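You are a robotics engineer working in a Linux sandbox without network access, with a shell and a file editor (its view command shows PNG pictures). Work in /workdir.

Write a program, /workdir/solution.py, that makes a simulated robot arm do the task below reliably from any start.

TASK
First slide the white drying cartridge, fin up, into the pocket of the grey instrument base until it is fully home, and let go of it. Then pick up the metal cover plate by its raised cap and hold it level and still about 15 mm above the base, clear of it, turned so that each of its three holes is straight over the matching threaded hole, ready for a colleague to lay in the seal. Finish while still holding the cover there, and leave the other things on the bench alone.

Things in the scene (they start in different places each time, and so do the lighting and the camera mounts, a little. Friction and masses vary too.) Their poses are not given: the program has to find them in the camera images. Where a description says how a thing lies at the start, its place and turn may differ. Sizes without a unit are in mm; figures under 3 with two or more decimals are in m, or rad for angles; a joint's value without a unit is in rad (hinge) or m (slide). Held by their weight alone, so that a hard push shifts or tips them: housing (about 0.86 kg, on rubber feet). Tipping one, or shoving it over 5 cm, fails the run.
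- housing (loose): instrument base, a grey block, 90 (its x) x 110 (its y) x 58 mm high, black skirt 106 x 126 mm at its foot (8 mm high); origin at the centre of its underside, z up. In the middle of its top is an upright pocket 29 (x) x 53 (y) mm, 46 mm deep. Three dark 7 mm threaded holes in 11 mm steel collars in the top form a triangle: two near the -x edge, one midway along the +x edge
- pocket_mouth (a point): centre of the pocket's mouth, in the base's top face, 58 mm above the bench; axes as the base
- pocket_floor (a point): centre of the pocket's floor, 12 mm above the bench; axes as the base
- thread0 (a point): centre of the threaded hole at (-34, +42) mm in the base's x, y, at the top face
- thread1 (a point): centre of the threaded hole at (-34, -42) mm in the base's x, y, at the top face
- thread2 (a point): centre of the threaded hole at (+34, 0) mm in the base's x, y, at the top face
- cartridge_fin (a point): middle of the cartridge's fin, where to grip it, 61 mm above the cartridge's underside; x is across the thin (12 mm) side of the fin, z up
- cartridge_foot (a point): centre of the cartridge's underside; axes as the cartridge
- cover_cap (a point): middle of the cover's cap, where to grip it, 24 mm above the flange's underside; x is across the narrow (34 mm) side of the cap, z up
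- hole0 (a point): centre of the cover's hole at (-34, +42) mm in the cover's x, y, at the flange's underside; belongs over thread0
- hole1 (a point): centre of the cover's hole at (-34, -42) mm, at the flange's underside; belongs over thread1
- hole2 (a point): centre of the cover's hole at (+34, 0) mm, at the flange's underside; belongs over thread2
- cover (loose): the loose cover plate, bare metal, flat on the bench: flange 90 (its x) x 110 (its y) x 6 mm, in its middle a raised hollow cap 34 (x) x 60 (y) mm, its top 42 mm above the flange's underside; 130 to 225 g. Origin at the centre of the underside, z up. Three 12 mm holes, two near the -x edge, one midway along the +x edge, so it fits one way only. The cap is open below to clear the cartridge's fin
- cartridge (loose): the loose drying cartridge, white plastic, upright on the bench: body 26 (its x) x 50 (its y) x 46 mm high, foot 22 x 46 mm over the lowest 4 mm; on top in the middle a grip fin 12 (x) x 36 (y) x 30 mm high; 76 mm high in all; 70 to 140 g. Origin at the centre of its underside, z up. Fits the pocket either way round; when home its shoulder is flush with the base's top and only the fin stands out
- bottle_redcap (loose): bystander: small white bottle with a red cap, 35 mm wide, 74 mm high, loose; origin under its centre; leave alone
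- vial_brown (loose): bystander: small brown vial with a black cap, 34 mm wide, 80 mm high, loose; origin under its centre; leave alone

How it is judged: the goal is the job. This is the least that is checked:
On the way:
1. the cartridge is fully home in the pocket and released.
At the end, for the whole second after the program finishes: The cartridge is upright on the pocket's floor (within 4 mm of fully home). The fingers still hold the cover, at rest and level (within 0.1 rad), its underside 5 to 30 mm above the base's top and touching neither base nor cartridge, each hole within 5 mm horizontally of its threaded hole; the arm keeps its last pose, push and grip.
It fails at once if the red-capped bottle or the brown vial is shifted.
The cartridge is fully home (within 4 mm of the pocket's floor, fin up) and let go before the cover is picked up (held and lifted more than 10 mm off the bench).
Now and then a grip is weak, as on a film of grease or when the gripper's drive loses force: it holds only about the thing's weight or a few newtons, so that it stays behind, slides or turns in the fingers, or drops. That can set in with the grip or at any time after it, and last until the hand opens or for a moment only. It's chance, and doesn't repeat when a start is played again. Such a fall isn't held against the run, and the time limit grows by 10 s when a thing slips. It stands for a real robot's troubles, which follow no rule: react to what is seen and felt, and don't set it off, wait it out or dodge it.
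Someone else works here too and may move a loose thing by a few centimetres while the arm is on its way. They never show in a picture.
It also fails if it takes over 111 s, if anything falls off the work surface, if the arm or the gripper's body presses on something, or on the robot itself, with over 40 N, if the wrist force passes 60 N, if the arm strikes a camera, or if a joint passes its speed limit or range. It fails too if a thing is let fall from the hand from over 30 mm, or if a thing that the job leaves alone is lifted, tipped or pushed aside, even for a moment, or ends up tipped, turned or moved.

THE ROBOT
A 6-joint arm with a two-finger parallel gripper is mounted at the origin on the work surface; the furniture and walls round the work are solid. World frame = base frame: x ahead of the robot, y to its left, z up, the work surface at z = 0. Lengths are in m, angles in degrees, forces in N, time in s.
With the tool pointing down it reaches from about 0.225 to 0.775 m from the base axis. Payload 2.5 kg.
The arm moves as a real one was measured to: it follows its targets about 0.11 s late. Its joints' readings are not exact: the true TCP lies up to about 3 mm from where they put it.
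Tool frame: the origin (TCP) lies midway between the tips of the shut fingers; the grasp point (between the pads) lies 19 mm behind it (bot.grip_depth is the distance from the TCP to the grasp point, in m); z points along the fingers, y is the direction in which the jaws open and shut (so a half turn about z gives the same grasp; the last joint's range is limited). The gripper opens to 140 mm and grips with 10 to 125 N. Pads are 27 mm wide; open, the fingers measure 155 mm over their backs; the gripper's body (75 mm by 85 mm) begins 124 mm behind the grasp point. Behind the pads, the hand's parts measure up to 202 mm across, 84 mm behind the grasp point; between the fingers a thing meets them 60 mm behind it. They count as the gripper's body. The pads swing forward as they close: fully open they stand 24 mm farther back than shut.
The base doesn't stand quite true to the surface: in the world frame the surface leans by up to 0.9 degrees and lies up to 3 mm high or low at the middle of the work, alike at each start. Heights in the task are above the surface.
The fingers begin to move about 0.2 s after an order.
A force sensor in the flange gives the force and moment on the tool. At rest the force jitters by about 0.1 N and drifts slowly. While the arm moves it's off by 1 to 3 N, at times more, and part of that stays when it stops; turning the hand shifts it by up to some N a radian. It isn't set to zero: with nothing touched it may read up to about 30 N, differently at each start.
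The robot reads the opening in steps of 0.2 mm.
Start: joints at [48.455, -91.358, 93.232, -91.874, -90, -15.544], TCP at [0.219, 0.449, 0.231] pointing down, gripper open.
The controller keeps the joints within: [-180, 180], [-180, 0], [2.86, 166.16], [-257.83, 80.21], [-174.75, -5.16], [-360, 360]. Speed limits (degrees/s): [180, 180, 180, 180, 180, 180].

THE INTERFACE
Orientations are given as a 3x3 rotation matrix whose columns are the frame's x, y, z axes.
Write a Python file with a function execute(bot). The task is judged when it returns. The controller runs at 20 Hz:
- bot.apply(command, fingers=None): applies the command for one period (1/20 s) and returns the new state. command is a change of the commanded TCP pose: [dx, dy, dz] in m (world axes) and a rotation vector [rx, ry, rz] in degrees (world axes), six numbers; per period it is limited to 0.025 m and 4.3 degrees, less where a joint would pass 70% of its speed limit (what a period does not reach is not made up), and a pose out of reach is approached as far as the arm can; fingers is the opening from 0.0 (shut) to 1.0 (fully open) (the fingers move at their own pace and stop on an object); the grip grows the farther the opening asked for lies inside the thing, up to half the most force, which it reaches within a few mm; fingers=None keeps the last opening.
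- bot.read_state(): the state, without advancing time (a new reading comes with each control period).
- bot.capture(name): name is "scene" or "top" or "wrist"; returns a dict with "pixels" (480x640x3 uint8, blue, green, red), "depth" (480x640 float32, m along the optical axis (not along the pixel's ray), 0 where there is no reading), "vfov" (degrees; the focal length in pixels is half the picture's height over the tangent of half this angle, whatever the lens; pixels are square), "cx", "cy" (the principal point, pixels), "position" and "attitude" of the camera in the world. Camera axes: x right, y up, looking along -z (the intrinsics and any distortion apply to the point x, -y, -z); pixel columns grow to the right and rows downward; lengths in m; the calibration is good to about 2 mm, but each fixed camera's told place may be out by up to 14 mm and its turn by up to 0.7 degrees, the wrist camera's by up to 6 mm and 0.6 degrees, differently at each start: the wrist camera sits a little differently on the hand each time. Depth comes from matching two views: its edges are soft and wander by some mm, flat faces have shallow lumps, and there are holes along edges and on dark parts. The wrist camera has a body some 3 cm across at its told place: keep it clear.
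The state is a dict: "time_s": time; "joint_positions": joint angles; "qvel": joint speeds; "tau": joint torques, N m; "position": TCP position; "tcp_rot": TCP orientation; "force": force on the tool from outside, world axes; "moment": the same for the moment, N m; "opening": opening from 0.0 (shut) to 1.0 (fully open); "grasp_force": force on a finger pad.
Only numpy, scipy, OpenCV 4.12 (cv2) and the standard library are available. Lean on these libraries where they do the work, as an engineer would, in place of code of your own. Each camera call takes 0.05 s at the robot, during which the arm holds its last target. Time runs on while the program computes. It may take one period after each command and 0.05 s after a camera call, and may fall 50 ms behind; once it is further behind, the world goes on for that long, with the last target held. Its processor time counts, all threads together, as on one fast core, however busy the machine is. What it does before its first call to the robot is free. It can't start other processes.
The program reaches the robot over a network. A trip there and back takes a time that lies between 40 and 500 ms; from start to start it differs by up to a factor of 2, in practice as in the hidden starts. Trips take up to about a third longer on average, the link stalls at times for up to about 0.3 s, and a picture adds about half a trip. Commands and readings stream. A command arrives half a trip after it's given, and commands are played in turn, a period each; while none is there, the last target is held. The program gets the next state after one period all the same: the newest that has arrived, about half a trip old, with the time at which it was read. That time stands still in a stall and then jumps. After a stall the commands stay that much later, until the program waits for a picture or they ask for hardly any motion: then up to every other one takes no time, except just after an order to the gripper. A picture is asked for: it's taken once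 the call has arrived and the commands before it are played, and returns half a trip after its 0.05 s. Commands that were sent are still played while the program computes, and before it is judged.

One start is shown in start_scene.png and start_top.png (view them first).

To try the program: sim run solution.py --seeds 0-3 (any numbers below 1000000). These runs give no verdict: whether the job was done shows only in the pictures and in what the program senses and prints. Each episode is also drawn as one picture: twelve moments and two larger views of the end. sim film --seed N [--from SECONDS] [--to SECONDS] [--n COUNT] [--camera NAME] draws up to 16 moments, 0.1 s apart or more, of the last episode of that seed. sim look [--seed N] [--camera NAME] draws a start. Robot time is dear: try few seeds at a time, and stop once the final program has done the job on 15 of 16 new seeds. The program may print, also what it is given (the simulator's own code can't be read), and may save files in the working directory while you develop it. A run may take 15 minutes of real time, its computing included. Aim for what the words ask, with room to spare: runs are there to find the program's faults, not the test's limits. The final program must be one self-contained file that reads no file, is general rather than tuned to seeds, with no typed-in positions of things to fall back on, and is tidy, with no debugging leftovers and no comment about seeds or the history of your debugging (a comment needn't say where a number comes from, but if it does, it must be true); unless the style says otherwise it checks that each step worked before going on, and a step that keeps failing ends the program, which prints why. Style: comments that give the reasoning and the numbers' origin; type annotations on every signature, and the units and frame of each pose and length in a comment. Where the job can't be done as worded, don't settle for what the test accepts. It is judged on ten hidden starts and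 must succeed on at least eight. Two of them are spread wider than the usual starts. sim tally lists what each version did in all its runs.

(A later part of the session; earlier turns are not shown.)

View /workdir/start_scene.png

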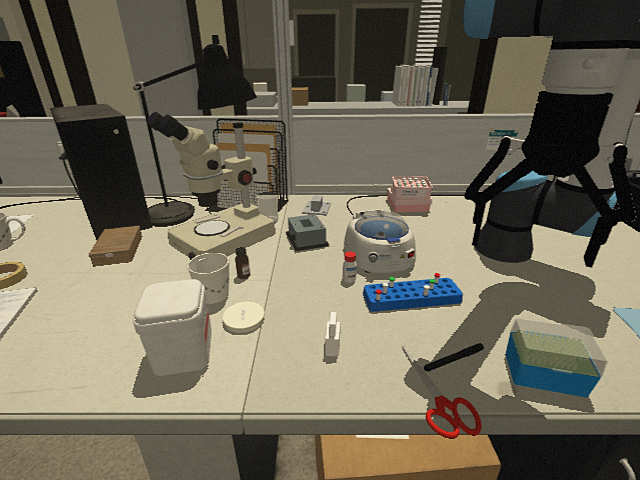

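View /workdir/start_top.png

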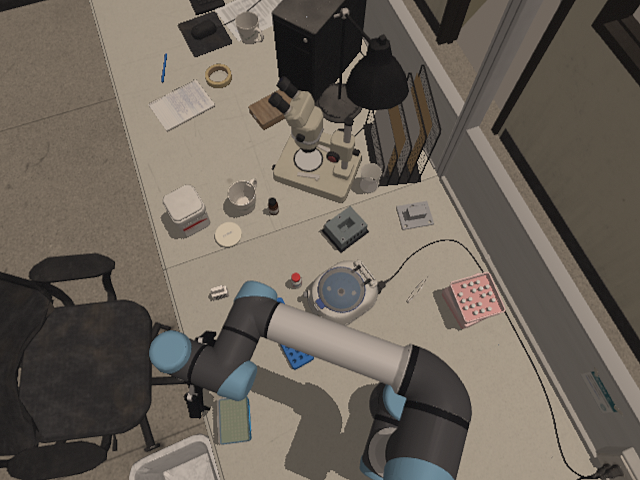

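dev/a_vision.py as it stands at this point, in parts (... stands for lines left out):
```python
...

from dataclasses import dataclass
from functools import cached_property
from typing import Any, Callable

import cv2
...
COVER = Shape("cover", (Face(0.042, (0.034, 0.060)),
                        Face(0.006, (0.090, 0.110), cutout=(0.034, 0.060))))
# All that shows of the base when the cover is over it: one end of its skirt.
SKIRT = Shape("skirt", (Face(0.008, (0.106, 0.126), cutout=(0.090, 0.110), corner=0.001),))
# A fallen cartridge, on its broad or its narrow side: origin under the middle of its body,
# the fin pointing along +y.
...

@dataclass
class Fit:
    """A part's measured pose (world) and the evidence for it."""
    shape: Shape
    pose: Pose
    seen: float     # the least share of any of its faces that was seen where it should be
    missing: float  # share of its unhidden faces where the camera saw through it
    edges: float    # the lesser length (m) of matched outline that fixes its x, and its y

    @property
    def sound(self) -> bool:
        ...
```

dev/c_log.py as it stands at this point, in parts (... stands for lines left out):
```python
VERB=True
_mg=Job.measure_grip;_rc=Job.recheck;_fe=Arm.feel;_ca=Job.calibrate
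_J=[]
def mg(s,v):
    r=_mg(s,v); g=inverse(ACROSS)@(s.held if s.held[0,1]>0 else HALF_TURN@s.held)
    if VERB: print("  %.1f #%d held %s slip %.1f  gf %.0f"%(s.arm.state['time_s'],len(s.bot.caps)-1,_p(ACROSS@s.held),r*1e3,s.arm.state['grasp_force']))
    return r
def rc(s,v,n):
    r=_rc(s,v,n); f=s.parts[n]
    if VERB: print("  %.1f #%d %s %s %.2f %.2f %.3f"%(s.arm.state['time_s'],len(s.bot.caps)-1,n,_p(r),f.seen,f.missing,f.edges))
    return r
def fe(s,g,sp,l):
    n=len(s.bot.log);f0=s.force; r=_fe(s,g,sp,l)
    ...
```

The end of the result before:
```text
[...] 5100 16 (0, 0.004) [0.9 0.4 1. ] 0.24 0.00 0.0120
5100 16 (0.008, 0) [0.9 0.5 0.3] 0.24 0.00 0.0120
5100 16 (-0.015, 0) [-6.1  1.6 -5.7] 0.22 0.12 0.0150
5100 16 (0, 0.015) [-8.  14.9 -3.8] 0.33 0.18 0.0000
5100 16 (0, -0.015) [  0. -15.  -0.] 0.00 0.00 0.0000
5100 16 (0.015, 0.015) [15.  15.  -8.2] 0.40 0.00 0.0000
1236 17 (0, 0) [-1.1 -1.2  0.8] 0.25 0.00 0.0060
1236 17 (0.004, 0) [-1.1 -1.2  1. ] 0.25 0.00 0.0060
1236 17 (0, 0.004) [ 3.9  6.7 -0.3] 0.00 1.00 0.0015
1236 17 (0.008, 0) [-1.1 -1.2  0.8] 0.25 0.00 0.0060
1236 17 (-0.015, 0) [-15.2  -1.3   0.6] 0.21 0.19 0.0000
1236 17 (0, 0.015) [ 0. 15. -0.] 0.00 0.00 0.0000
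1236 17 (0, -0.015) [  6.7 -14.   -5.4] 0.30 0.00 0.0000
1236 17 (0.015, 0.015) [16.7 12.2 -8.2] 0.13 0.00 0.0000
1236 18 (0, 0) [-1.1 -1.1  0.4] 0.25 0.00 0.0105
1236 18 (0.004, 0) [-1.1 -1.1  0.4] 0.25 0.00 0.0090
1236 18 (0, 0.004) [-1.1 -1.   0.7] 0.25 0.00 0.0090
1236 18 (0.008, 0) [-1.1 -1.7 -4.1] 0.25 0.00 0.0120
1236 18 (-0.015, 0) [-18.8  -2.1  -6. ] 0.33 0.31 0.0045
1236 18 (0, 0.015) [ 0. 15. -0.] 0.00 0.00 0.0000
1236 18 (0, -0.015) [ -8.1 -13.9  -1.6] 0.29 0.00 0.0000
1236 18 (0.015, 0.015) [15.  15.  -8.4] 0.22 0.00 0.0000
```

```bash
cd /workdir; python3 - <<'E'
s=open('dev/a_vision.py').read()
s=s.replace('''SKIRT = Shape("skirt", (Face(0.008, (0.106, 0.126), cutout=(0.090, 0.110), corner=0.001),))''','''SKIRT = Face(0.008, (0.106, 0.126), corner=0.001)''')
s+='''

def skirt_in_place(view: View, base: Pose) -> bool:
    """Whether the skirt's end, and a bit of its sides, are within 3 mm of where they belong
    with the base at `base` (world)."""
    normals = edge_offsets(view, base, SKIRT, 0.003)[1]
    sides, end = 0.0015 * np.abs(normals[:, :2]).sum(axis=0)
    return bool(sides >= 0.003 and end > 0.7 * SKIRT.size[0])
'''
open('dev/a_vision.py','w').write(s)

s=open('dev/b_job.py').read()
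def rep(a,b):
    global s
    assert s.count(a)==1,a
    s=s.replace(a,b)
rep('''FAST, CARRY, NEAR, CREEP = 0.30, 0.20, 0.04, 0.008  # m/s at the peak
''','''FAST, CARRY, NEAR = 0.30, 0.20, 0.035  # m/s at the peak
# Where a contact is to be expected (m/s).  The arm was measured at about 12 N per mm of push,
# and reacts some 0.4 s late over the link, so a hard stop at this speed stays near 40 N.
CREEP = 0.007
''')
rep('''self.opening < 0.005:  # the thinnest thing held is 12 mm''','''self.opening < 0.004:  # the 12 mm fin reads about 9 mm''')
rep('''        if abs(self.opening - width) > 0.004:
''','''        if not -0.007 < self.opening - width < 0.002:  # the pads give by about 3 mm
''')
rep('''TRIES = 4
''','''SLIP = 0.002  # m between two pictures of a held part; a firm grip measures under 1 mm
TRIES = 4
''')
a=s.index('    def room(');b=s.index('    def travel(')
s=s[:a]+'''    def room(self, tool: Pose) -> float:
        """The least gap (m) between the hand at `tool` (world) and the tall things round it."""
        radii = HAND_BALLS[:, 3].copy()
        radii[-1] += 0.1 * np.hypot(*tool[:2, 2])  # a leaning hand brings the wrist's links down
        gaps = self.surroundings.query(transform(tool, HAND_BALLS[:, :3]), k=3)[0][:, -1]
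        return float((gaps - radii).min())  # the third nearest point, to skip stray ones

    def roomiest(self, tools: list[Pose]) -> Pose | None:
        """Of the TCP poses (world) within reach, the first with 50 mm of room, or else the one
        with the most; None if all would hit something."""
        wrist = HAND_BALLS[-1, :3]
        tools = [tool for tool in tools if 0.25 < np.hypot(*transform(tool, wrist)[:2]) < 0.77]
        best = max(tools, key=lambda tool: min(self.room(tool), 0.05), default=None)
        return best if best is not None and self.room(best) > -0.02 else None

'''+s[b:]
rep('''        if np.linalg.norm(start[:2, 3] - goal[:2, 3]) < 0.004 and abs(turn_between(start, goal)[2]) < 0.1:
            corners = []
''','''        if np.hypot(*(start - goal)[:2, 3]) < 0.004 and abs(turn_between(start, goal)[2]) < 0.1:
            corners = []  # straight up or down
''')
a=s.index('    def pick(');b=s.index('    @staticmethod')
s=s[:a]+'''    def close_in(self, name: str, grasp: Pose, back: float) -> Pose:
        """Bring the fingers round a part, to the TCP pose `grasp` (in the part's frame).

        They stop `back` (m) short of it, just clear of the part, for a last look, in case it
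        has been moved meanwhile.  Returns the part's pose (world).
        """
        fit = self.parts[name]
        standoff = grasp @ make_pose(-UP * back)
        self.travel(fit.pose @ standoff)
        for _ in range(TRIES):
            view = self.look()
            pose = self.settled(view, fit.shape, self.recheck(view, name))
            moved = distance(pose @ standoff, self.arm.target)
            self.arm.move([pose @ standoff], CARRY / 2)
            if moved < 0.005:
                self.arm.move([pose @ grasp], NEAR, TOUCH)
                return pose
        raise StepFailed(f"the {name} does not stay put")

    def pick(self, name: str) -> None:
        """Grip a part by its fin or cap, lift it a little and check that it came along."""
        fit = self.search(name)
        shape, (top, shoulder) = fit.shape, fit.shape.faces
        tool = nearer_way_round(fit.pose @ make_pose(UP * (shoulder.z + TIP_GAP)) @ ACROSS,
                                self.arm.target)
        tool = self.roomiest([tool, tool @ HALF_TURN])
        if tool is None:
            raise StepFailed(f"there is no room to grip the {name}")
        grasp = inverse(fit.pose) @ tool
        self.arm.open(top.size[0] + JAW_MARGIN)
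        pose = self.close_in(name, grasp, back=top.z - grasp[2, 3] + 0.012)
        self.arm.grip(top.size[0])
        self.carried, self.rest, self.held = shape, pose, inverse(grasp)
        self.measure_grip(self.look())
        self.arm.move([self.arm.target @ make_pose(-UP * 0.015)], NEAR)
        self.require_firm_grip(self.look())

    def require_firm_grip(self, view: View) -> None:
        """Fail the try if the carried part has slipped, or the fingers have lost their force."""
        if self.measure_grip(view) > SLIP or self.arm.state["grasp_force"] < 20:
            raise StepFailed(f"the grip on the {self.carried.name} is weak")

'''+s[b:]
a=s.index('def grip_pose(');b=s.index('def survey_pose(')
s=s[:a]+s[b:]
a=s.index('    def let_go(');b=s.index('    # -------------------------------------------------------------------------- the steps')
s=s[:a]+'''    def let_go(self) -> None:
        """Open the hand, and draw it back along its fingers until they are off the part."""
        self.carried = None
        self.arm.release(min(self.arm.opening + JAW_MARGIN, FULL_OPENING))
        self.arm.move([self.arm.target @ make_pose(-UP * 0.045)], CARRY / 2)

    def put_down(self, pose: Pose) -> None:
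        """Set the carried part down at `pose` (world), by touch, and let go."""
        # It may have slid down in the fingers, by at most as much as the pads cover.
        above = self.holding_at(raised(pose, 0.028))
        if distance(self.arm.target, self.holding_at(pose)) > 0.030:
            self.travel(above)
        else:
            self.arm.move([raised(above, self.arm.target[2, 3] - above[2, 3])], NEAR)
        self.arm.feel([self.holding_at(raised(pose, -0.003))], CREEP, TOUCH / 2)
        self.parts[self.carried.name] = Fit(self.carried, pose)
        self.let_go()

    def recover(self) -> None:
        """After a failed try, end up with an empty hand that is clear of the parts."""
        if self.carried and self.arm.holding:
            try:
                self.put_down(self.rest)
            except StepFailed:
                if self.arm.holding:
                    raise
        if self.carried:  # it fell, and may lie anywhere near
            self.parts.pop(self.carried.name, None)
            self.carried = None
            self.arm.open(0.060)
        elif self.arm.opening < 0.040 or self.arm.target[2, 3] < LOOSE_CEILING:
            self.let_go()

    def stand_up(self) -> None:
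        """Stand a fallen cartridge on its foot.

        It is gripped across its body with the hand leaning over the fin.  A quarter turn about
        the jaws' axis then stands it up and leaves the hand leaning the other way.  If there is
        no room to lean where it lies, it is first taken from above and laid down elsewhere.
        """
        fit = self.parts[CARTRIDGE.name]
        body = fit.shape.faces[0]
        # The pads' lower corners stay some 5 mm above the bench, lying as well as standing.
        tips = make_pose((0.0, -0.003, max(0.015, body.z / 2 - 0.006)))

        def grasps(degrees: float) -> list[Pose]:
            leaning = tips @ make_pose(turn=(-np.radians(degrees), 0.0, 0.0)) @ ACROSS
            return [leaning @ HALF_TURN, leaning]

        spots = [make_pose(shift) @ self.home @ make_pose(turn=UP * turn)
                 for shift in self.free_shifts(self.home) for turn in np.arange(12) * np.pi / 6]
        tool = self.roomiest([fit.pose @ grasp for grasp in grasps(45)])
        if tool is not None and self.room(tool) > 0.015:
            grasp, result = inverse(fit.pose) @ tool, CARTRIDGE
            # The fallen frame, seen from the standing one: y up, z out of the side on top.
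            held = inverse(make_pose((0.0, body.z / 2, 0.023), (np.pi / 2, 0.0, 0.0)) @ grasp)
            tools = [spot @ inverse(held) for spot in spots]
            then = np.eye(4)
        else:
            tool = self.roomiest([fit.pose @ grasp for grasp in grasps(0)])
            if tool is None:
                raise StepFailed("there is no room to grip the fallen cartridge")
            grasp, result = inverse(fit.pose) @ tool, fit.shape
            held = inverse(grasp)
            tools = [spot @ grasps(45)[0] for spot in spots]
            then = inverse(grasps(45)[0]) @ grasp
        goal = self.roomiest(sorted(tools, key=lambda t: np.linalg.norm(turn_between(t, tool))))
        if goal is None:
            raise StepFailed("there is no room to stand the cartridge up")
        self.arm.open(body.size[0] + JAW_MARGIN)
        self.close_in(CARTRIDGE.name, grasp, back=0.050)
        self.arm.grip(body.size[0])
        self.carried, self.held, self.rest = result, held, goal @ then @ held
        self.put_down(self.rest)
        if result is CARTRIDGE and fit.shape is CARTRIDGE_ON_EDGE:
            self.parts[CARTRIDGE.name].pose = self.rest @ make_pose(turn=UP * np.pi / 2)

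'''+s[b:]
a=s.index('    def seat_cartridge(');b=s.index('    def persist(')
s=s[:a]+'''    def seat_cartridge(self) -> None:
        """Pick up the cartridge, slide it home, let go, and check that it is home."""
        self.search(CARTRIDGE.name)
        self.search(BASE.name)
        for _ in range(2):
            if self.parts[CARTRIDGE.name].shape is not CARTRIDGE:
                self.stand_up()
        if not self.is_home(self.parts[CARTRIDGE.name].pose):
            self.pick(CARTRIDGE.name)
            self.insert()
            view = self.look()
            self.recheck(view, BASE.name)
            if not self.is_home(self.recheck(view, CARTRIDGE.name)):
                raise StepFailed("the cartridge is not fully home")

    def is_home(self, cartridge: Pose) -> bool:
        """Whether a cartridge at this pose (world) is within 2 mm of the pocket's floor."""
        fin = transform(inverse(self.parts[BASE.name].pose) @ cartridge, UP * CARTRIDGE.height)
        return bool(np.hypot(*fin[:2]) < 0.008
                    and abs(fin[2] - POCKET_FLOOR - CARTRIDGE.height) < 0.002)

    def measure_both(self) -> None:
        """Measure the base and the carried part in one picture."""
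        view = self.look()
        self.measure_grip(view)
        self.recheck(view, BASE.name)

    def insert(self) -> None:
        """Carry the cartridge to the pocket, lower it to the floor and let go."""
        self.travel(self.over_base(LOOSE_CEILING + PASSING_GAP, back=0.030))
        self.measure_both()
        for _ in range(TRIES):
            self.arm.move([self.over_base(BASE.height + 0.008)], CARRY / 3, TOUCH * 2)
            self.measure_both()
            ready = self.over_base(BASE.height + 0.003)
            if np.hypot(*(ready - self.arm.target)[:2, 3]) > 0.002:
                continue
            self.arm.move([ready], NEAR, TOUCH)
            # Creep all the way: the rim may catch it, and a slip would bring the floor early.
            if not self.arm.feel([self.over_base(POCKET_FLOOR + 0.002)], CREEP, TOUCH):
                self.arm.feel([self.over_base(POCKET_FLOOR - 0.001)], CREEP / 2, TOUCH / 2)
            self.measure_both()
            if self.is_home(self.arm.target @ self.held):
                self.parts[CARTRIDGE.name] = Fit(CARTRIDGE, self.arm.target @ self.held)
                self.let_go()
                return
            print("The cartridge stopped short of the floor; lining it up again.")
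            self.arm.move([self.arm.target @ make_pose(-UP * 0.004)], NEAR)
        raise StepFailed("the cartridge does not go into the pocket")

    def present_cover(self) -> None:
        """Pick up the cover and hold it over the base, hole over thread."""
        self.search(BASE.name)
        self.pick(COVER.name)
        clear, slip = LOOSE_CEILING + PASSING_GAP, 0.0
        for attempt in range(TRIES):
            # From straight above the cover hides the base, so that is measured from beside.
            before = self.parts[BASE.name].pose
            self.travel(self.over_base(clear, back=0.075))
            view = self.look()
            slip += self.measure_grip(view)
            base = self.recheck(view, BASE.name)
            # If a second measurement finds it unmoved, it is only the skirt that shows badly.
            unmoved = attempt > 0 and distance(base, before) < 0.002
            self.arm.move([self.over_base(clear)], CARRY / 2)
            view = self.look()
            slip += self.measure_grip(view)
            if not (unmoved or skirt_in_place(view, base)):
                continue
            # From here on the nearest safe place to renew a weak grip is on the base itself.
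            self.rest = base @ make_pose(UP * BASE.height)
            self.arm.move([self.over_base(BASE.height + HOVER)], NEAR, TOUCH)
            view = self.look()
            slip += self.measure_grip(view)
            if not (unmoved or skirt_in_place(view, base)):
                continue
            if slip > 2 * SLIP:
                raise StepFailed("the cover slipped on the way")
            self.arm.wait(0.5)
            self.require_firm_grip(self.look())
            return
        raise StepFailed("the base does not stay put")

'''+s[b:]
open('dev/b_job.py','w').write(s)
E
```

```bash
cd /workdir; python3 - <<'E'
s=open('dev/a_vision.py').read()
def rep(a,b):
    global s
    assert s.count(a)==1,a
    s=s.replace(a,b)
rep('''    seen: float     # the least share of any of its faces that was seen where it should be
    missing: float  # share of its unhidden faces where the camera saw through it
    edges: float    # the lesser length (m) of matched outline that fixes its x, and its y
''','''    seen: float = 0.0     # the least share of any of its faces seen where it should be
    missing: float = 0.0  # share of its unhidden faces where the camera saw through it
    edges: float = 0.0    # m of matched outline that fixes its x, or its y, whichever is less
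''')
rep('''"""A part's measured pose (world) and the evidence for it."""''','''"""A part's pose (world) and the evidence for it; none if it is only known by placing it."""''')
open('dev/a_vision.py','w').write(s)

s=open('dev/b_job.py').read()
rep('''        self.holding = False  # while set''','''        self.shut = False     # whether the last order to the fingers was to close
        self.holding = False  # while set''')
rep('''        self.holding = False
        self.step(self.target, opening)
''','''        self.shut = self.holding = False
        self.step(self.target, opening)
''')
rep('''        self.step(self.target, 0.0)
''','''        self.shut = True
        self.step(self.target, 0.0)
''')
s=s[:s.index('# ------------------------------------------------------------------------------ the job')]+'''# ------------------------------------------------------------------------------ the job

# Tool pointing down, its x along a part's y, so that the jaws close across the part's x.
ACROSS = pose_from(np.zeros(3), np.array([[0.0, 1.0, 0.0], [1.0, 0.0, 0.0], [0.0, 0.0, -1.0]]))
TIP_GAP = 0.008          # m from the fingertips to the face below; the camera may be 6 mm out
JAW_MARGIN = 0.030       # m by which the jaws open wider than what they are to grip
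SURVEY_OPENING = 0.060   # m: wide enough for the camera to see both pads' inner faces
PAD_HALF_WIDTH = 0.0135  # m
HOVER = 0.015            # m from the base's top to the cover's underside, as the task asks
SLIP = 0.003             # m; measurements of a firmly held part scatter by about 1 mm
# Whatever travels passes over this height (m), so as to clear every loose thing wherever that
# may have been moved to.  The tallest is the seated cartridge, at 88 mm.
LOOSE_CEILING = 0.090
PASSING_GAP = 0.018      # m
# The hand as balls (x, y, z, radius; m, tool frame): linkages, body, camera, flange, wrist.
HAND_BALLS = np.array([[0.0, -0.040, -0.060, 0.025], [0.0, 0.040, -0.060, 0.025],
                       [0.0, -0.050, -0.105, 0.030], [0.0, 0.050, -0.105, 0.030],
                       [0.0, 0.0, -0.180, 0.050], [0.066, 0.0, -0.225, 0.025],
                       [0.0, 0.0, -0.260, 0.050], [0.0, 0.0, -0.345, 0.065]])
SURVEY_HEIGHT = 0.25  # m, TCP: the camera takes in about 0.25 by 0.7 m of bench ahead of it
# Where to search from (m from the robot's axis, degrees left of ahead): an arc at mid reach,
# then a nearer and a farther one.
SURVEY_ARCS = [[(0.49, 30), (0.49, 3), (0.49, -24)],
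               [(0.38, 40), (0.38, 10), (0.38, -20)],
               [(0.58, 40), (0.58, 17), (0.58, -6), (0.58, -29)]]
TRIES = 4


def survey_pose(radius: float, degrees: float) -> Pose:
    """TCP pose (world) at `radius` (m) on a bearing, the camera on the outer side."""
    return (make_pose(turn=UP * np.radians(degrees)) @ make_pose((radius, 0.0, SURVEY_HEIGHT))
            @ make_pose(turn=-UP * np.pi / 2) @ ACROSS)


def nearer_way_round(pose: Pose, like: Pose) -> Pose:
    """`pose` or its half turn about its own z, whichever is turned more like `like`."""
    return pose if pose[:3, 0] @ like[:3, 0] >= 0 else pose @ HALF_TURN


def room(tool: Pose, things: cKDTree, opening: float) -> float:
    """The least gap (m) between the hand at `tool` (world), open by `opening` (m), and the
    points `things` (world); minus infinity where the arm cannot reach."""
    fingers = [[0.0, side * (opening / 2 + 0.006), z, 0.014]
               for side in (-1, 1) for z in (-0.012, -0.035)]
    balls = np.vstack([fingers, HAND_BALLS])
    balls[-1, 3] += 0.1 * np.hypot(*tool[:2, 2])  # a leaning hand brings the wrist's links down
    centres = transform(tool, balls[:, :3])
    if not 0.23 < np.hypot(*centres[-1, :2]) < 0.775:
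        return -np.inf
    gaps = things.query(centres, k=3)[0][:, -1]  # the third nearest point, to skip stray ones
    return float((gaps - balls[:, 3]).min())


def roomiest(tools: list[Pose], things: cKDTree, opening: float) -> tuple[Pose, float]:
    """The first of the TCP poses (world) with 40 mm of `room`, or else the one with the most;
    and that room (m)."""
    rooms = [min(room(tool, things, opening), 0.040) for tool in tools]
    return tools[int(np.argmax(rooms))], max(rooms)


def settled(view: View, fit: Fit) -> Pose:
    """A measured pose (world), squared up with the bench unless it plainly leans."""
    if angle_between(fit.pose[:3, 2], view.bench[:3, 2]) > np.radians(5):
        return fit.pose
    top = make_pose(UP * fit.shape.height)
    return stood_on(fit.pose @ top, view.bench[:3, 2]) @ inverse(top)


class Job:
    """The task's steps, and what is known about the bench."""

    def __init__(self, bot: Any) -> None:
        self.bot = bot
        self.arm = Arm(bot)
        self.parts: dict[str, Fit] = {}       # by name, where each part was last seen lying
        self.first_seen: dict[str, Fit] = {}  # by name, where each part lay at first
        self.lost_near: dict[str, Pose] = {}  # by name, world: where a part went missing
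        self.clutter = np.empty((0, 3))       # m, world: what the surveys saw on the bench
        self.carried: Shape | None = None
        self.held = np.eye(4)     # the carried part's pose in the tool frame, as last measured
        self.gripped = np.eye(4)  # the same, as measured when the fingers had just closed
        self.rest = np.eye(4)     # world: where to put it down if the grip gives way

        # The overhead picture is some cm out, but shows the tall things that the wrist camera
        # passes too close to see.  The arm itself, from its base to its hand, is cut out.
        shot = bot.capture("top")
        cloud = View(shot, pose_from(shot["position"], shot["attitude"])).cloud
        arm_line = np.linspace(0, 1, 20)[:, None] * self.arm.target[:2, 3]
        off_arm = cKDTree(arm_line).query(cloud[:, :2])[0] > 0.22
        self.tall_things = cKDTree(cloud[off_arm & (cloud[:, 2] > LOOSE_CEILING + 0.02)])

        # The wrist camera's pose in the tool frame, as told and as corrected.
        self.first_shot = bot.capture("wrist")
        self.told_mount = inverse(self.arm.target) @ pose_from(self.first_shot["position"],
                                                               self.first_shot["attitude"])
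        self.mount = self.told_mount

    # -------------------------------------------------------------------------- looking

    def view_of(self, shot: dict[str, Any]) -> View:
        """A wrist picture, placed with the corrected camera mount."""
        told = pose_from(shot["position"], shot["attitude"])
        return View(shot, told @ inverse(self.told_mount) @ self.mount)

    def look(self) -> View:
        """Take a wrist picture."""
        return self.view_of(self.bot.capture("wrist"))

    def tool_in(self, view: View) -> Pose:
        """The TCP's pose (world) when a wrist picture was taken."""
        return view.camera @ inverse(self.mount)

    def calibrate(self) -> None:
        """Correct the wrist camera's lean by the bench, and its place by the finger pads."""
        self.arm.open(SURVEY_OPENING)
        self.travel(survey_pose(*SURVEY_ARCS[0][0]) @ make_pose(turn=UP * np.radians(30)))
        shot = self.bot.capture("wrist")
        # A leaning camera makes the bench seem to lean differently at two turns of the hand.
        views = [self.view_of(self.first_shot), self.view_of(shot)]
        slopes = [np.cross(self.tool_in(v)[:3, :2].T, v.bench[:3, 2]).T for v in views]
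        lean = np.linalg.lstsq(slopes[0] - slopes[1],
                               views[1].bench[:3, 2] - views[0].bench[:3, 2], rcond=None)[0]
        if np.linalg.norm(lean) < np.radians(1.0):  # it is told to within 0.6 degrees
            self.mount = pose_from(self.mount[:3, 3],
                                   make_pose(turn=(*lean, 0.0))[:3, :3] @ self.mount[:3, :3])
        # The pads' inner faces lie evenly about y = 0, and their near sides at half their width.
        view = self.view_of(shot)
        points = transform(inverse(self.tool_in(view)), view.points[shot["depth"] > 0])
        pads = points[(np.abs(points - (0.0, 0.0, -0.022)) < (0.030, 0.050, 0.008)).all(axis=1)]
        left, right = pads[pads[:, 1] > 0, 1], pads[pads[:, 1] < 0, 1]
        if min(len(left), len(right)) < 30:
            raise StepFailed("the wrist camera does not show both fingers")
        error = (np.percentile(pads[:, 0], 90) - PAD_HALF_WIDTH,
                 (np.percentile(left, 5) + np.percentile(right, 95)) / 2, 0.0)
        self.mount = make_pose(-np.array(error)) @ self.mount
        self.take_stock(self.view_of(shot))

    def take_stock(self, view: View) -> None:
        """Note the parts and the clutter in a picture taken from the survey height."""
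        for shape in (CARTRIDGE_FLAT, CARTRIDGE_ON_EDGE, CARTRIDGE, BASE, COVER):
            if fit := detect(view, shape):
                self.parts[shape.name] = Fit(shape, settled(view, fit))
                self.first_seen.setdefault(shape.name, self.parts[shape.name])
        heights = view.cloud[:, 2]
        below_hand = heights < SURVEY_HEIGHT - 0.08
        self.clutter = np.vstack([self.clutter, view.cloud[below_hand & (heights > 0.015)]])

    def search(self, name: str) -> Fit:
        """Where a part was last seen; if that is not known, survey the bench for it."""
        stations = []
        if name in self.lost_near:
            x, y = self.lost_near[name][:2, 3]
            stations += [survey_pose(np.hypot(x, y) - back, np.degrees(np.arctan2(y, x)))
                         for back in (0.09, 0.19)]
        for arc in SURVEY_ARCS:
            poses = [survey_pose(*station) for station in arc]
            stations += sorted(poses, key=lambda pose: distance(pose, self.arm.target))
        for station in stations:
            if name not in self.parts and room(station, self.tall_things, SURVEY_OPENING) > 0.04:
                self.travel(station)
                self.take_stock(self.look())
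        if name not in self.parts:
            raise StepFailed(f"the {name} is nowhere to be seen")
        return self.parts[name]

    def recheck(self, view: View, name: str) -> Pose:
        """A part's pose (world) in a new picture; if it is gone, it is forgotten."""
        last = self.parts[name]
        fit = refine(view, last.shape, last.pose)
        if not (fit.sound and distance(fit.pose, last.pose) < 0.005):
            fit = track(view, last.shape, last.pose)
        if not fit.sound:
            self.lost_near[name] = self.parts.pop(name).pose
            raise StepFailed(f"the {name} is no longer where it was")
        fit.pose = settled(view, fit)
        self.parts[name] = fit
        return fit.pose

    def measure_grip(self, view: View) -> None:
        """Update the carried part's pose in the hand; it may have slid down or swung."""
        tool = self.tool_in(view)
        pads = make_pose(-UP * self.bot.grip_depth)
        for degrees in (0, 12, -12, 25, -25):
            for slide in (0.0, 0.010, 0.020):
                slip = pads @ make_pose(UP * slide, (0.0, np.radians(degrees), 0.0)) @ inverse(pads)
                fit = refine(view, self.carried, tool @ slip @ self.held, held=True)
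                if fit.sound:
                    self.held = inverse(tool) @ fit.pose
                    return
        raise StepFailed(f"the {self.carried.name} is not in the fingers as it should be")

    def require_firm_grip(self, view: View) -> None:
        """Fail the try if the carried part has slipped, or the fingers have lost their force."""
        self.measure_grip(view)
        top = make_pose(UP * self.carried.height)
        slid = distance(self.held @ top, self.gripped @ top)
        swung = np.linalg.norm(turn_between(self.held, self.gripped))
        if slid > SLIP or swung > np.radians(3) or self.arm.state["grasp_force"] < 20:
            raise StepFailed(f"the grip on the {self.carried.name} is weak")

    # -------------------------------------------------------------------------- handling

    def travel(self, goal: Pose) -> None:
        """Take the TCP to `goal` (world): up, across above all that is in the way, and down."""
        start = self.arm.target
        radius, hang = 0.05, 0.0  # m: the footprint of the fingers, and the load's reach below
        if self.carried:
            radius = max(radius, np.hypot(*self.carried.faces[-1].size) / 2 + 0.012)
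            hang = goal[2, 3] - (goal @ self.held)[2, 3]
        line = cKDTree(np.linspace(start[:2, 3], goal[:2, 3], 40))
        under = line.query(self.clutter[:, :2], distance_upper_bound=radius)[0] < radius
        height = self.clutter[under, 2].max(initial=LOOSE_CEILING) + PASSING_GAP + hang
        corners = [raised(end, height - end[2, 3]) for end in (start, goal) if end[2, 3] < height]
        if np.hypot(*(start - goal)[:2, 3]) < 0.004 and abs(turn_between(start, goal)[2]) < 0.1:
            corners = []  # straight up or down
        self.arm.move([*corners, goal], CARRY if self.carried else FAST)

    def holding_at(self, pose: Pose) -> Pose:
        """The TCP pose (world) that puts the carried part at `pose` (world)."""
        return pose @ inverse(self.held)

    def close_in(self, name: str, grasp: Pose, back: float) -> Pose:
        """Bring the fingers round a part, to the TCP pose `grasp` (in the part's frame).

        They stop `back` (m) short of that, just clear of the part, for a last look, in case it
        has been moved meanwhile.  Returns the part's pose (world).
        """
        standoff = grasp @ make_pose(-UP * back)
        self.travel(self.parts[name].pose @ standoff)
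        for _ in range(TRIES):
            pose = self.recheck(self.look(), name)
            moved = distance(pose @ standoff, self.arm.target)
            self.arm.move([pose @ standoff], CARRY / 2)
            if moved < 0.005:
                self.arm.move([pose @ grasp], NEAR, TOUCH)
                return pose
        raise StepFailed(f"the {name} does not stay put")

    def pick(self, name: str) -> None:
        """Grip a part by its fin or cap, lift it a little and check that it came along."""
        fit = self.search(name)
        top, shoulder = fit.shape.faces
        opening = top.size[0] + JAW_MARGIN
        tool = nearer_way_round(fit.pose @ make_pose(UP * (shoulder.z + TIP_GAP)) @ ACROSS,
                                self.arm.target)
        tool, gap = roomiest([tool, tool @ HALF_TURN], self.tall_things, opening)
        if gap < -0.035:  # more than the overhead picture can be out
            raise StepFailed(f"there is no room or no reach to grip the {name}")
        grasp = inverse(fit.pose) @ tool
        self.arm.open(opening)
        pose = self.close_in(name, grasp, back=top.z - grasp[2, 3] + 0.012)
        self.arm.grip(top.size[0])
        self.carried, self.rest, self.held = fit.shape, pose, inverse(grasp)
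        self.measure_grip(self.look())
        self.gripped = self.held
        self.arm.move([self.arm.target @ make_pose(-UP * 0.012)], NEAR)
        self.require_firm_grip(self.look())

    def let_go(self) -> None:
        """Open the hand, and draw it back along its fingers until they are off the part."""
        self.carried = None
        self.arm.release(self.arm.opening + JAW_MARGIN)
        self.arm.move([self.arm.target @ make_pose(-UP * 0.045)], CARRY / 2)

    def put_down(self) -> None:
        """Set the carried part down at its resting place, by touch, and let go."""
        down = self.holding_at(self.rest)
        if distance(self.arm.target, down) > 0.030:
            self.travel(raised(down, 0.025))  # it may slide down by as much as the pads cover
        else:
            self.arm.move([raised(down, self.arm.target[2, 3] - down[2, 3])], NEAR)
        self.arm.feel([raised(down, -0.003)], CREEP, TOUCH)
        self.parts[self.carried.name] = Fit(self.carried, self.rest)
        self.let_go()

    def recover(self) -> None:
        """After a failed try, end up with an empty, open hand."""
        if self.carried and self.arm.holding:
            self.put_down()
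        elif self.carried:  # it fell, and may lie anywhere near
            self.parts.pop(self.carried.name, None)
            self.lost_near[self.carried.name] = self.arm.pose
            self.carried = None
            self.travel(raised(self.arm.target, 0.045))  # clear of it before the fingers spread
            self.arm.open(SURVEY_OPENING)
        elif self.arm.shut:
            self.let_go()

    def stand_up(self) -> None:
        """Stand a fallen cartridge on its foot, near where it stood at first.

        It is gripped across its body with the hand leaning over the fin.  A quarter turn about
        the jaws' axis then stands it up and leaves the hand leaning the other way.  If there is
        no room to lean where it lies, it is taken from above and only laid down where there is.
        """
        fit, first = self.parts[CARTRIDGE.name], self.first_seen[CARTRIDGE.name]
        body = fit.shape.faces[0]
        opening = body.size[0] + JAW_MARGIN * 2 / 3
        # The cartridge itself is no obstacle, neither where it lies nor where it stood.
        local = transform(inverse(fit.pose), self.clutter)[:, :2] - (0.0, 0.015)
        others = self.clutter[(np.abs(local) > (body.size[0] / 2 + 0.006, 0.046)).any(axis=1)
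                              & (np.hypot(*(self.clutter - first.pose[:3, 3]).T[:2]) > 0.035)]
        things, plan = cKDTree(np.vstack([others, self.tall_things.data])), cKDTree(others[:, :2])
        shifts = sorted(product((0.0, -0.04, 0.04), repeat=2), key=np.linalg.norm)
        spots = [first.pose @ make_pose((*shift, 0.0), UP * np.radians(degrees))
                 for shift in shifts for degrees in range(0, 360, 30)]
        spots = [spot for spot in spots if plan.query(spot[:2, 3])[0] > 0.065]

        # TCP poses in the fallen cartridge's frame.  The pads' corners stay 5 mm off the bench.
        tips = make_pose((0.0, -0.003, max(0.015, body.z / 2 - 0.006)))
        leaning = tips @ make_pose(turn=(-np.pi / 4, 0.0, 0.0)) @ ACROSS @ HALF_TURN
        if room(fit.pose @ leaning, things, opening) > 0.008:
            # The fallen frame in the standing one; on its broad side its x is the cartridge's y.
            fallen = (make_pose(turn=UP * (np.pi / 2 if fit.shape is CARTRIDGE_FLAT else 0.0))
                      @ make_pose((0.0, body.z / 2, 0.023), (np.pi / 2, 0.0, 0.0)))
            grasp, result, lean_there = leaning, CARTRIDGE, fallen @ leaning
            held = inverse(lean_there)
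        else:
            upright = nearer_way_round(fit.pose @ tips @ ACROSS, self.arm.target)
            tool, gap = roomiest([upright, upright @ HALF_TURN], things, opening)
            if gap < 0:
                raise StepFailed("there is no room to grip the fallen cartridge")
            grasp, result, lean_there = inverse(fit.pose) @ tool, fit.shape, leaning
            held = inverse(grasp)
        tools = [spot @ lean_there for spot in spots]
        if not tools or (choice := roomiest(tools, things, opening))[1] < 0.012:
            raise StepFailed("there is no room to stand the cartridge up")

        self.arm.open(opening)
        self.close_in(CARTRIDGE.name, grasp, back=0.050)
        self.arm.grip(body.size[0])
        self.carried, self.held, self.rest = result, held, choice[0] @ inverse(lean_there)
        self.put_down()

    # -------------------------------------------------------------------------- the steps

    def over_base(self, height: float, back: float = 0.0) -> Pose:
        """The TCP pose (world) that holds the carried part square with the base, its underside
        `height` (m) above the base's origin, drawn `back` (m) away from the camera's side."""
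        pose = self.parts[BASE.name].pose @ make_pose(UP * height)
        if self.carried is CARTRIDGE:
            pose = nearer_way_round(pose, self.arm.target @ self.held)
        return self.holding_at(pose) @ make_pose((-back, 0.0, 0.0))

    def is_home(self, cartridge: Pose) -> bool:
        """Whether a cartridge at this pose (world) is within 2 mm of the pocket's floor."""
        fin = transform(inverse(self.parts[BASE.name].pose) @ cartridge, UP * CARTRIDGE.height)
        return bool(np.hypot(*fin[:2]) < 0.008
                    and abs(fin[2] - POCKET_FLOOR - CARTRIDGE.height) < 0.002)

    def measure_both(self) -> None:
        """Measure the carried part and the base in one picture."""
        view = self.look()
        self.measure_grip(view)
        self.recheck(view, BASE.name)

    def seat_cartridge(self) -> None:
        """Pick up the cartridge, slide it home, let go, and check that it is home."""
        self.search(CARTRIDGE.name)
        self.search(BASE.name)
        while self.parts[CARTRIDGE.name].shape is not CARTRIDGE:
            self.stand_up()
        if not self.is_home(self.parts[CARTRIDGE.name].pose):
            self.pick(CARTRIDGE.name)
            self.insert()
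            view = self.look()
            self.recheck(view, BASE.name)
            if not self.is_home(self.recheck(view, CARTRIDGE.name)):
                raise StepFailed("the cartridge is not fully home")

    def insert(self) -> None:
        """Carry the cartridge to the pocket, lower it to the floor and let go."""
        self.travel(self.over_base(LOOSE_CEILING + PASSING_GAP, back=0.030))
        self.measure_both()
        for _ in range(TRIES):
            self.arm.move([self.over_base(BASE.height + 0.010)], CARRY / 3, TOUCH * 2)
            self.measure_both()
            ready = self.over_base(BASE.height + 0.003)
            if np.hypot(*(ready - self.arm.target)[:2, 3]) > 0.002:
                continue
            self.arm.move([ready], NEAR, TOUCH)
            # Creep all the way: the rim may catch it, and a slip would bring the floor early.
            if not self.arm.feel([self.over_base(POCKET_FLOOR + 0.002)], CREEP, TOUCH):
                self.arm.feel([self.over_base(POCKET_FLOOR - 0.001)], CREEP / 2, TOUCH / 2)
            self.measure_both()
            if self.is_home(self.arm.target @ self.held):
                self.parts[CARTRIDGE.name] = Fit(CARTRIDGE, self.arm.target @ self.held)
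                self.let_go()
                return
            print("The cartridge stopped short of the floor; lining it up again.")
        raise StepFailed("the cartridge does not go into the pocket")

    def present_cover(self) -> None:
        """Pick up the cover and hold it over the base, hole over thread."""
        self.search(BASE.name)
        self.pick(COVER.name)
        clear = LOOSE_CEILING + PASSING_GAP
        for attempt in range(TRIES):
            # From straight above the cover hides the base, so that is measured from beside.
            before = self.parts[BASE.name].pose
            self.travel(self.over_base(clear, back=0.075))
            self.measure_both()
            base = self.parts[BASE.name].pose
            # If a second measurement finds it unmoved, it is only the skirt that shows badly.
            unmoved = attempt > 0 and distance(base, before) < 0.002
            self.arm.move([self.over_base(clear)], CARRY / 2)
            view = self.look()
            self.measure_grip(view)
            if not (unmoved or skirt_in_place(view, base)):
                continue
            # From here on the nearest safe place to renew a weak grip is on the base itself.
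            self.rest = base @ make_pose(UP * BASE.height)
            self.arm.move([self.over_base(BASE.height + HOVER)], NEAR, TOUCH)
            view = self.look()
            if unmoved or skirt_in_place(view, base):
                self.require_firm_grip(view)
                return
        raise StepFailed("the base does not stay put")

'''+s[s.index('    def persist('):]
open('dev/b_job.py','w').write(s)
s=open('dev/a_vision.py').read()
rep("from typing import","from itertools import product\nfrom typing import")
open('dev/a_vision.py','w').write(s)
s=open('dev/c_log.py').read()
a=s.index('def mg(');b=s.index('def rc(')
s=s[:a]+'''def mg(s,v):
    _mg(s,v)
    if VERB: print("  %.1f #%d held %s gf %.0f"%(s.arm.state['time_s'],len(s.bot.caps)-1,_p(ACROSS@s.held),s.arm.state['grasp_force']))
_sk=skirt_in_place
def skirt_in_place(v,b):
    r=_sk(v,b); _,n,o=edge_offsets(v,b,SKIRT,.003); sd=abs(n[:,0])>.5
    print("  skirt",r,sd.sum(),(~sd).sum(),np.round([np.mean(o[sd]*n[sd,0])*1e3,np.mean(o[~sd])*1e3],1) if r else ''); return r
'''+s[b:]
s=s.replace("m>4","m>8 or (m>4 and l<10)")
open('dev/c_log.py','w').write(s)
E
sh build.sh; sim run dev/logged.py --seeds 2-7
```

```text
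seed 2: ran (49.1 s, 0.8 s of it while the program computed)
  peaks (forces smoothed over 0.04 s; joint_speed as a share of its limit): {'wrist_N': 9.42, 'joint_speed': 0.45}; upsets: ['cartridge was moved 19 mm at 3.5 s']
  printed:
    tag 386
      mount corr [ 3.9 -2.4  0. ] [0.4 0.  0. ]
    2.2 s: calibrating the wrist camera: done
      4.4 #3 cartridge [502.5 234.6   2.5] [  0.3  -0.6 142.8] 0.64 0.00 0.029
      5.5 #4 cartridge [502.2 235.    2.5] [  0.3  -0.6 140.9] 0.84 0.00 0.033
      8.6 #5 held [  0.5  -0.4 -54.2] [   0.4    0.  -180. ] gf 63
      9.7 #6 held [  0.1  -0.4 -54.2] [   0.5    0.  -180. ] gf 63
      12.4 #7 held [  0.7  -0.1 -54.3] [   0.2   -0.  -180. ] gf 63
      12.4 #7 base [543.6  70.9   1.8] [ -0.1   0.7 -15.5] 0.84 0.03 0.084
      13.9 #8 held [  0.1  -0.4 -54.2] [   0.5   -0.  -180. ] gf 63
      13.9 #8 base [543.9  72.1   1.8] [ -0.1   0.7 -16.3] 0.72 0.01 0.084
      23.8 feel v=0.004 peak 11.4 touched=True short 1.1
      23.8 #9 held [  0.5  -0.3 -54.2] [   0.4   -0.  -180. ] gf 63
      23.8 #9 base [544.2  72.3   1.7] [ -0.1   0.7 -16.1] 0.65 0.00 0.073
      25.6 #10 base [544.3  72.1   1.8] [ -0.1   0.7 -16.2] 0.72 0.01 0.088
      25.6 #10 cartridge [543.8  72.1  13.7] [ 1.000e-01 -7.000e-01  1.637e+02] 0.85 0.00 0.029
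    25.6 s: seating the cartridge: done
      35.1 #14 cover [ 5.321e+02 -3.556e+02 -2.000e-01] [ -0.6   0.5 -54.9] 0.80 0.02 0.177
      38.1 #15 held [ -0.1   0.3 -14.5] [-0.  0. -0.] gf 66
      39.3 #16 held [ -0.2   0.2 -14.5] [-0.  0. -0.] gf 65
      43.8 #17 held [ -0.3  -0.1 -14.5] [ 0.  0. -0.] gf 65
      43.8 #17 base [544.1  71.1   1.6] [ -0.1   0.7 -15.9] 0.64 0.01 0.083
      45.6 #18 held [ -0.6   0.1 -14.5] [ 0.  0. -0.] gf 65
      skirt True 8 69 [0.4 0.9]
      skirt True 10 70 [0.1 0.8]
      47.3 #19 held [ -0.5   0.1 -14.5] [ 0.  0. -0.] gf 65
    47.3 s: holding the cover over the base: done
seed 3: ran (44.49 s, 0.53 s of it while the program computed)
  peaks (forces smoothed over 0.04 s; joint_speed as a share of its limit): {'wrist_N': 11.76, 'joint_speed': 0.55}; upsets: ['cartridge was moved 25 mm at 1.8 s']
  printed:
    tag 4492
      mount corr [-0.7 -0.9  0.2] [-0.1  0.2 -0. ]
    2.4 s: calibrating the wrist camera: done
      4.9 #3 cartridge [495.1 267.    5.5] [ 1.000e-01 -7.000e-01  1.576e+02] 0.85 0.01 0.042
      8.1 #4 held [  0.3  -1.  -54.1] [   0.9   -0.  -180. ] gf 63
      9.4 #5 held [  0.8  -0.6 -54.1] [   0.5   -0.  -180. ] gf 63
      12.6 #6 held [  0.7  -0.6 -54.1] [   0.5   -0.  -180. ] gf 63
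      12.6 #6 base [578.5  46.4   3.9] [0.1 0.7 4.1] 0.85 0.01 0.080
      14.2 #7 held [  0.5  -0.6 -54.2] [   0.6   -0.  -180. ] gf 63
      14.2 #7 base [578.6  46.3   4. ] [0.1 0.7 3.6] 0.69 0.00 0.084
      23.9 feel v=0.004 peak 13.0 touched=True short 1.3
      23.9 #8 held [ -0.4  -0.5 -54.2] [   0.5   -0.  -180. ] gf 63
      23.9 #8 base [578.7  46.7   4.1] [0.1 0.7 3.8] 0.64 0.00 0.088
      25.9 #9 base [578.9  46.5   4. ] [0.1 0.7 4. ] 0.71 0.01 0.083
      25.9 #9 cartridge [577.4  46.7  16. ] [-1.000e-01 -7.000e-01 -1.762e+02] 0.86 0.00 0.036
    25.9 s: seating the cartridge: done
      31.5 #11 cover [ 479.  -252.8    3.6] [ -0.2   0.8 -16.4] 0.80 0.02 0.177
      34.8 #12 held [ -0.   -0.  -14.4] [-0.1  0.  -0. ] gf 64
      36.0 #13 held [  0.1  -0.3 -14.4] [-0.1 -0.  -0. ] gf 64
      39.2 #14 held [  0.   -0.3 -14.4] [-0. -0. -0.] gf 64
      39.2 #14 base [578.1  46.2   3.8] [0.1 0.7 3.4] 0.66 0.00 0.084
      40.8 #15 held [ -0.5  -0.3 -14.4] [-0. -0. -0.] gf 64
      skirt True 9 68 [0.2 0.4]
      skirt True 9 70 [0.4 0.4]
      42.6 #16 held [ -0.2  -0.2 -14.4] [-0. -0. -0.] gf 64
    42.6 s: holding the cover over the base: done
seed 4: ran (72.32 s, 0.49 s of it while the program computed)
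  peaks (forces smoothed over 0.04 s; joint_speed as a share of its limit): {'wrist_N': 26.38, 'joint_speed': 0.53}
  printed:
    tag 11473
      mount corr [-2.  -1.1  0.2] [0.  0.2 0. ]
    2.7 s: calibrating the wrist camera: done
      5.7 feel v=0.300 peak 10.0 touched=False short 0.1
      5.7 #3 cartridge [617.9 331.   -1.7] [  0.   -0.7 166.5] 0.85 0.01 0.039
      9.4 #4 held [  0.2  -0.2 -54.3] [   0.3   -0.  -180. ] gf 64
      10.8 #5 held [  0.   -0.6 -54.3] [   0.3   -0.  -180. ] gf 64
      14.8 #6 held [ -0.   -0.2 -54.3] [ 1.0e-01 -0.0e+00 -1.8e+02] gf 64
      14.8 #6 base [567.5   3.4  -1.9] [ -0.1   0.7 -16.1] 0.83 0.02 0.081
    16.7 s: seating the cartridge: the cartridge is not in the fingers as it should be
      25.7 feel v=0.007 peak 28.4 touched=True short 3.0
      28.2 #8 cartridge [617.9 331.2  -1.7] [ 1.000e-01 -7.000e-01  1.663e+02] 0.84 0.00 0.035
      31.8 #9 held [  0.2  -0.4 -54.3] [   0.4    0.  -180. ] gf 64
      33.2 #10 held [  0.3  -0.4 -54.3] [   0.4   -0.  -180. ] gf 64
      37.2 #11 held [  0.5  -0.2 -54.3] [   0.2   -0.  -180. ] gf 64
      37.2 #11 base [567.4   3.   -2. ] [ -0.2   0.7 -16.6] 0.84 0.03 0.073
      39.2 #12 held [ -0.1  -0.4 -54.2] [   0.4   -0.  -180. ] gf 64
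      39.2 #12 base [567.8   3.5  -2. ] [ -0.2   0.7 -16.5] 0.68 0.00 0.084
      49.6 feel v=0.004 peak 12.0 touched=True short 0.9
      49.6 #13 held [ -0.   -0.7 -54.2] [   0.6   -0.  -180. ] gf 64
      49.6 #13 base [568.2   4.   -2.2] [ -0.1   0.7 -16.1] 0.62 0.00 0.088
      52.0 #14 base [568.7   3.7  -2.1] [ -0.1   0.7 -16. ] 0.70 0.01 0.063
      52.0 #14 cartridge [567.9   3.7   9.8] [ 1.000e-01 -7.000e-01  1.637e+02] 0.85 0.00 0.035
    52.0 s: seating the cartridge: done
      54.5 feel v=0.300 peak 9.4 touched=False short 0.1
      58.0 feel v=0.300 peak 9.3 touched=False short 0.2
      58.0 #16 cover [ 545.1 -238.1   -3.2] [-0.1  0.8 -7.2] 0.79 0.02 0.170
      61.8 #17 held [ -0.1   0.1 -14.5] [0. 0. 0.] gf 65
      63.2 #18 held [ -0.1  -0.1 -14.5] [-0. -0.  0.] gf 65
      66.3 #19 held [ -0.6  -0.1 -14.5] [ 0. -0.  0.] gf 65
      66.3 #19 base [567.5   3.1  -2.2] [ -0.1   0.7 -16. ] 0.63 0.01 0.069
      68.2 #20 held [ -0.5  -0.1 -14.5] [-0. -0.  0.] gf 65
      skirt True 9 69 [0.6 0.7]
      skirt True 8 69 [0.9 1.2]
      70.3 #21 held [ -0.4  -0.  -14.5] [ 0. -0.  0.] gf 65
    70.3 s: holding the cover over the base: done
seed 5: ran (54.13 s, 0.45 s of it while the program computed)
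  peaks (forces smoothed over 0.04 s; joint_speed as a share of its limit): {'wrist_N': 8.97, 'joint_speed': 0.48}
  printed:
    tag 1904
      2.3 feel v=0.300 peak 17.1 touched=False short 0.1
      mount corr [-4.9 -2.6  0. ] [0.2 0.  0. ]
    2.3 s: calibrating the wrist camera: done
      3.9 feel v=0.300 peak 8.8 touched=False short 0.0
      5.7 feel v=0.300 peak 8.9 touched=False short 0.1
      8.7 feel v=0.300 peak 17.0 touched=False short 0.2
      8.7 #5 cartridge [494.4 353.8   2.5] [ 0.5  0.4 29. ] 0.83 0.00 0.035
      11.8 #6 held [  0.4  -0.2 -54.3] [  0.4  -0.  180. ] gf 63
      12.9 #7 held [  0.   -0.1 -54.4] [  0.3  -0.  180. ] gf 63
      16.7 feel v=0.200 peak 13.3 touched=False short 0.2
      16.7 #8 held [ -0.1   0.1 -54.3] [  0.   0. 180.] gf 63
      16.7 #8 base [548.7 -58.6   1. ] [ -0.1   0.6 -18.3] 0.84 0.02 0.084
      18.3 #9 held [ -0.1  -0.1 -54.3] [  0.2   0.  180. ] gf 63
      18.3 #9 base [548.9 -59.1   0.8] [ -0.    0.6 -17.1] 0.67 0.01 0.084
      28.2 feel v=0.004 peak 10.2 touched=True short 0.8
      28.2 #10 held [  0.5  -0.1 -54.3] [  0.3  -0.  180. ] gf 63
      28.2 #10 base [ 5.486e+02 -5.920e+01  5.000e-01] [ -0.1   0.6 -17.2] 0.62 0.00 0.083
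      30.0 #11 base [548.5 -59.1   0.7] [ -0.1   0.6 -17.3] 0.69 0.02 0.084
      30.0 #11 cartridge [549.1 -58.9  12.6] [ -0.1   0.6 -18.6] 0.85 0.00 0.033
    30.0 s: seating the cartridge: done
      33.5 feel v=0.300 peak 24.4 touched=True short 32.1
    33.5 s: holding the cover over the base: the hand ran into something
      34.8 feel v=0.300 peak 8.4 touched=False short 0.0
      40.7 feel v=0.300 peak 20.6 touched=True short 118.5
    40.7 s: holding the cover over the base: the hand ran into something
      41.8 #14 cover [ 5.135e+02 -3.092e+02 -4.000e-01] [ -0.4   0.7 -36.1] 0.80 0.02 0.161
      45.0 #15 held [ -0.    0.2 -14.6] [ 0.  0. -0.] gf 65
      46.2 #16 held [ -0.1   0.1 -14.6] [ 0.  0. -0.] gf 64
      48.8 #17 held [ -0.5   0.2 -14.6] [ 0.1  0.  -0. ] gf 64
      48.8 #17 base [548.2 -61.1   0.6] [ -0.2   0.8 -16.7] 0.65 0.00 0.084
      50.5 #18 held [ -0.6  -0.1 -14.6] [ 0.  0. -0.] gf 64
      skirt True 7 68 [0.  0.8]
      skirt True 9 69 [0.7 1. ]
      52.3 #19 held [ -0.3   0.2 -14.6] [ 0. -0. -0.] gf 64
    52.3 s: holding the cover over the base: done
seed 6: ran (13.61 s, 0.64 s of it while the program computed)
  peaks (forces smoothed over 0.04 s; joint_speed as a share of its limit): {'wrist_N': 1.63, 'joint_speed': 0.39}
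  printed:
    tag 4625
      2.7 feel v=0.300 peak 10.9 touched=False short 0.2
      mount corr [ 0.2 -2.7  0.2] [-0.   0.2 -0. ]
    2.7 s: calibrating the wrist camera: done
      11.6 feel v=0.300 peak 11.6 touched=False short 0.2
    11.6 s: seating the cartridge: there is no room to grip the fallen cartridge
    11.6 s: seating the cartridge: there is no room to grip the fallen cartridge
    11.6 s: seating the cartridge: there is no room to grip the fallen cartridge
    11.6 s: seating the cartridge: there is no room to grip the fallen cartridge
    Stopped: seating the cartridge failed 4 times.
seed 7: ran (51.57 s, 0.72 s of it while the program computed)
  peaks (forces smoothed over 0.04 s; joint_speed as a share of its limit): {'wrist_N': 9.96, 'joint_speed': 0.4}
  printed:
    tag 2662
      2.4 feel v=0.300 peak 12.4 touched=False short 0.2
      mount corr [0.6 0.3 0.4] [0.3 0.4 0. ]
    2.4 s: calibrating the wrist camera: done
      5.5 feel v=0.300 peak 15.1 touched=False short 0.1
      5.5 #3 cartridge [472.7 431.4   5.6] [ -0.   -0.7 174.1] 0.81 0.00 0.029
      8.8 #4 held [ -0.1  -0.3 -54.2] [   0.5   -0.  -180. ] gf 63
      10.0 #5 held [ -0.6   0.2 -54.4] [-1.0e-01  0.0e+00 -1.8e+02] gf 63
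      13.9 #6 held [  0.3  -0.1 -54.3] [  0.2   0.  180. ] gf 63
      13.9 #6 base [589.1 113.7   3.1] [ -0.1   0.7 -10. ] 0.84 0.01 0.084
      15.6 #7 held [  0.7  -0.2 -54.3] [  0.2  -0.  180. ] gf 63
      15.6 #7 base [589.6 114.3   3.2] [-0.   0.7 -9.8] 0.69 0.00 0.084
      25.5 feel v=0.004 peak 12.3 touched=True short 1.0
      25.5 #8 held [ -0.1   0.1 -54.3] [  0.2   0.  180. ] gf 63
      25.5 #8 base [589.8 114.7   3.2] [ -0.1   0.7 -10.1] 0.63 0.00 0.096
      27.4 #9 base [590.  114.6   3.2] [-0.   0.7 -9.9] 0.71 0.00 0.088
      27.4 #9 cartridge [588.4 114.6  15.2] [  0.   -0.7 172.4] 0.84 0.00 0.030
    27.4 s: seating the cartridge: done
      29.8 feel v=0.300 peak 12.9 touched=False short 0.1
      34.5 feel v=0.300 peak 10.5 touched=False short 0.2
      37.2 feel v=0.300 peak 8.9 touched=False short 0.2
      37.2 #13 cover [ 536.3 -279.8    1.8] [ 0.3  0.6 18.2] 0.81 0.02 0.174
      40.5 #14 held [  0.1  -0.  -14.5] [1.0e-01 0.0e+00 1.8e+02] gf 65
      41.7 #15 held [ -0.2   0.  -14.5] [ -0.   0. 180.] gf 65
      46.1 #16 held [ -0.6   0.  -14.5] [ -0.   0. 180.] gf 65
      46.1 #16 base [591.2 115.3   3.3] [  0.1   0.6 -10.8] 0.67 0.00 0.084
      47.9 #17 held [ -0.5  -0.1 -14.5] [ -0.   0. 180.] gf 65
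      skirt True 8 65 [-0.9  0.6]
      skirt True 8 68 [-0.2  0.7]
      49.8 #18 held [ -0.4   0.1 -14.5] [  0.   0. 180.] gf 65
    49.8 s: holding the cover over the base: done
seed 2 drawn, picture: /workdir/pics/film_17_2.png
seed 3 drawn, picture: /workdir/pics/film_17_3.png
seed 4 drawn, picture: /workdir/pics/film_17_4.png
seed 5 drawn, picture: /workdir/pics/film_17_5.png
seed 6 drawn, picture: /workdir/pics/film_17_6.png
seed 7 drawn, picture: /workdir/pics/film_17_7.png
6 run
```

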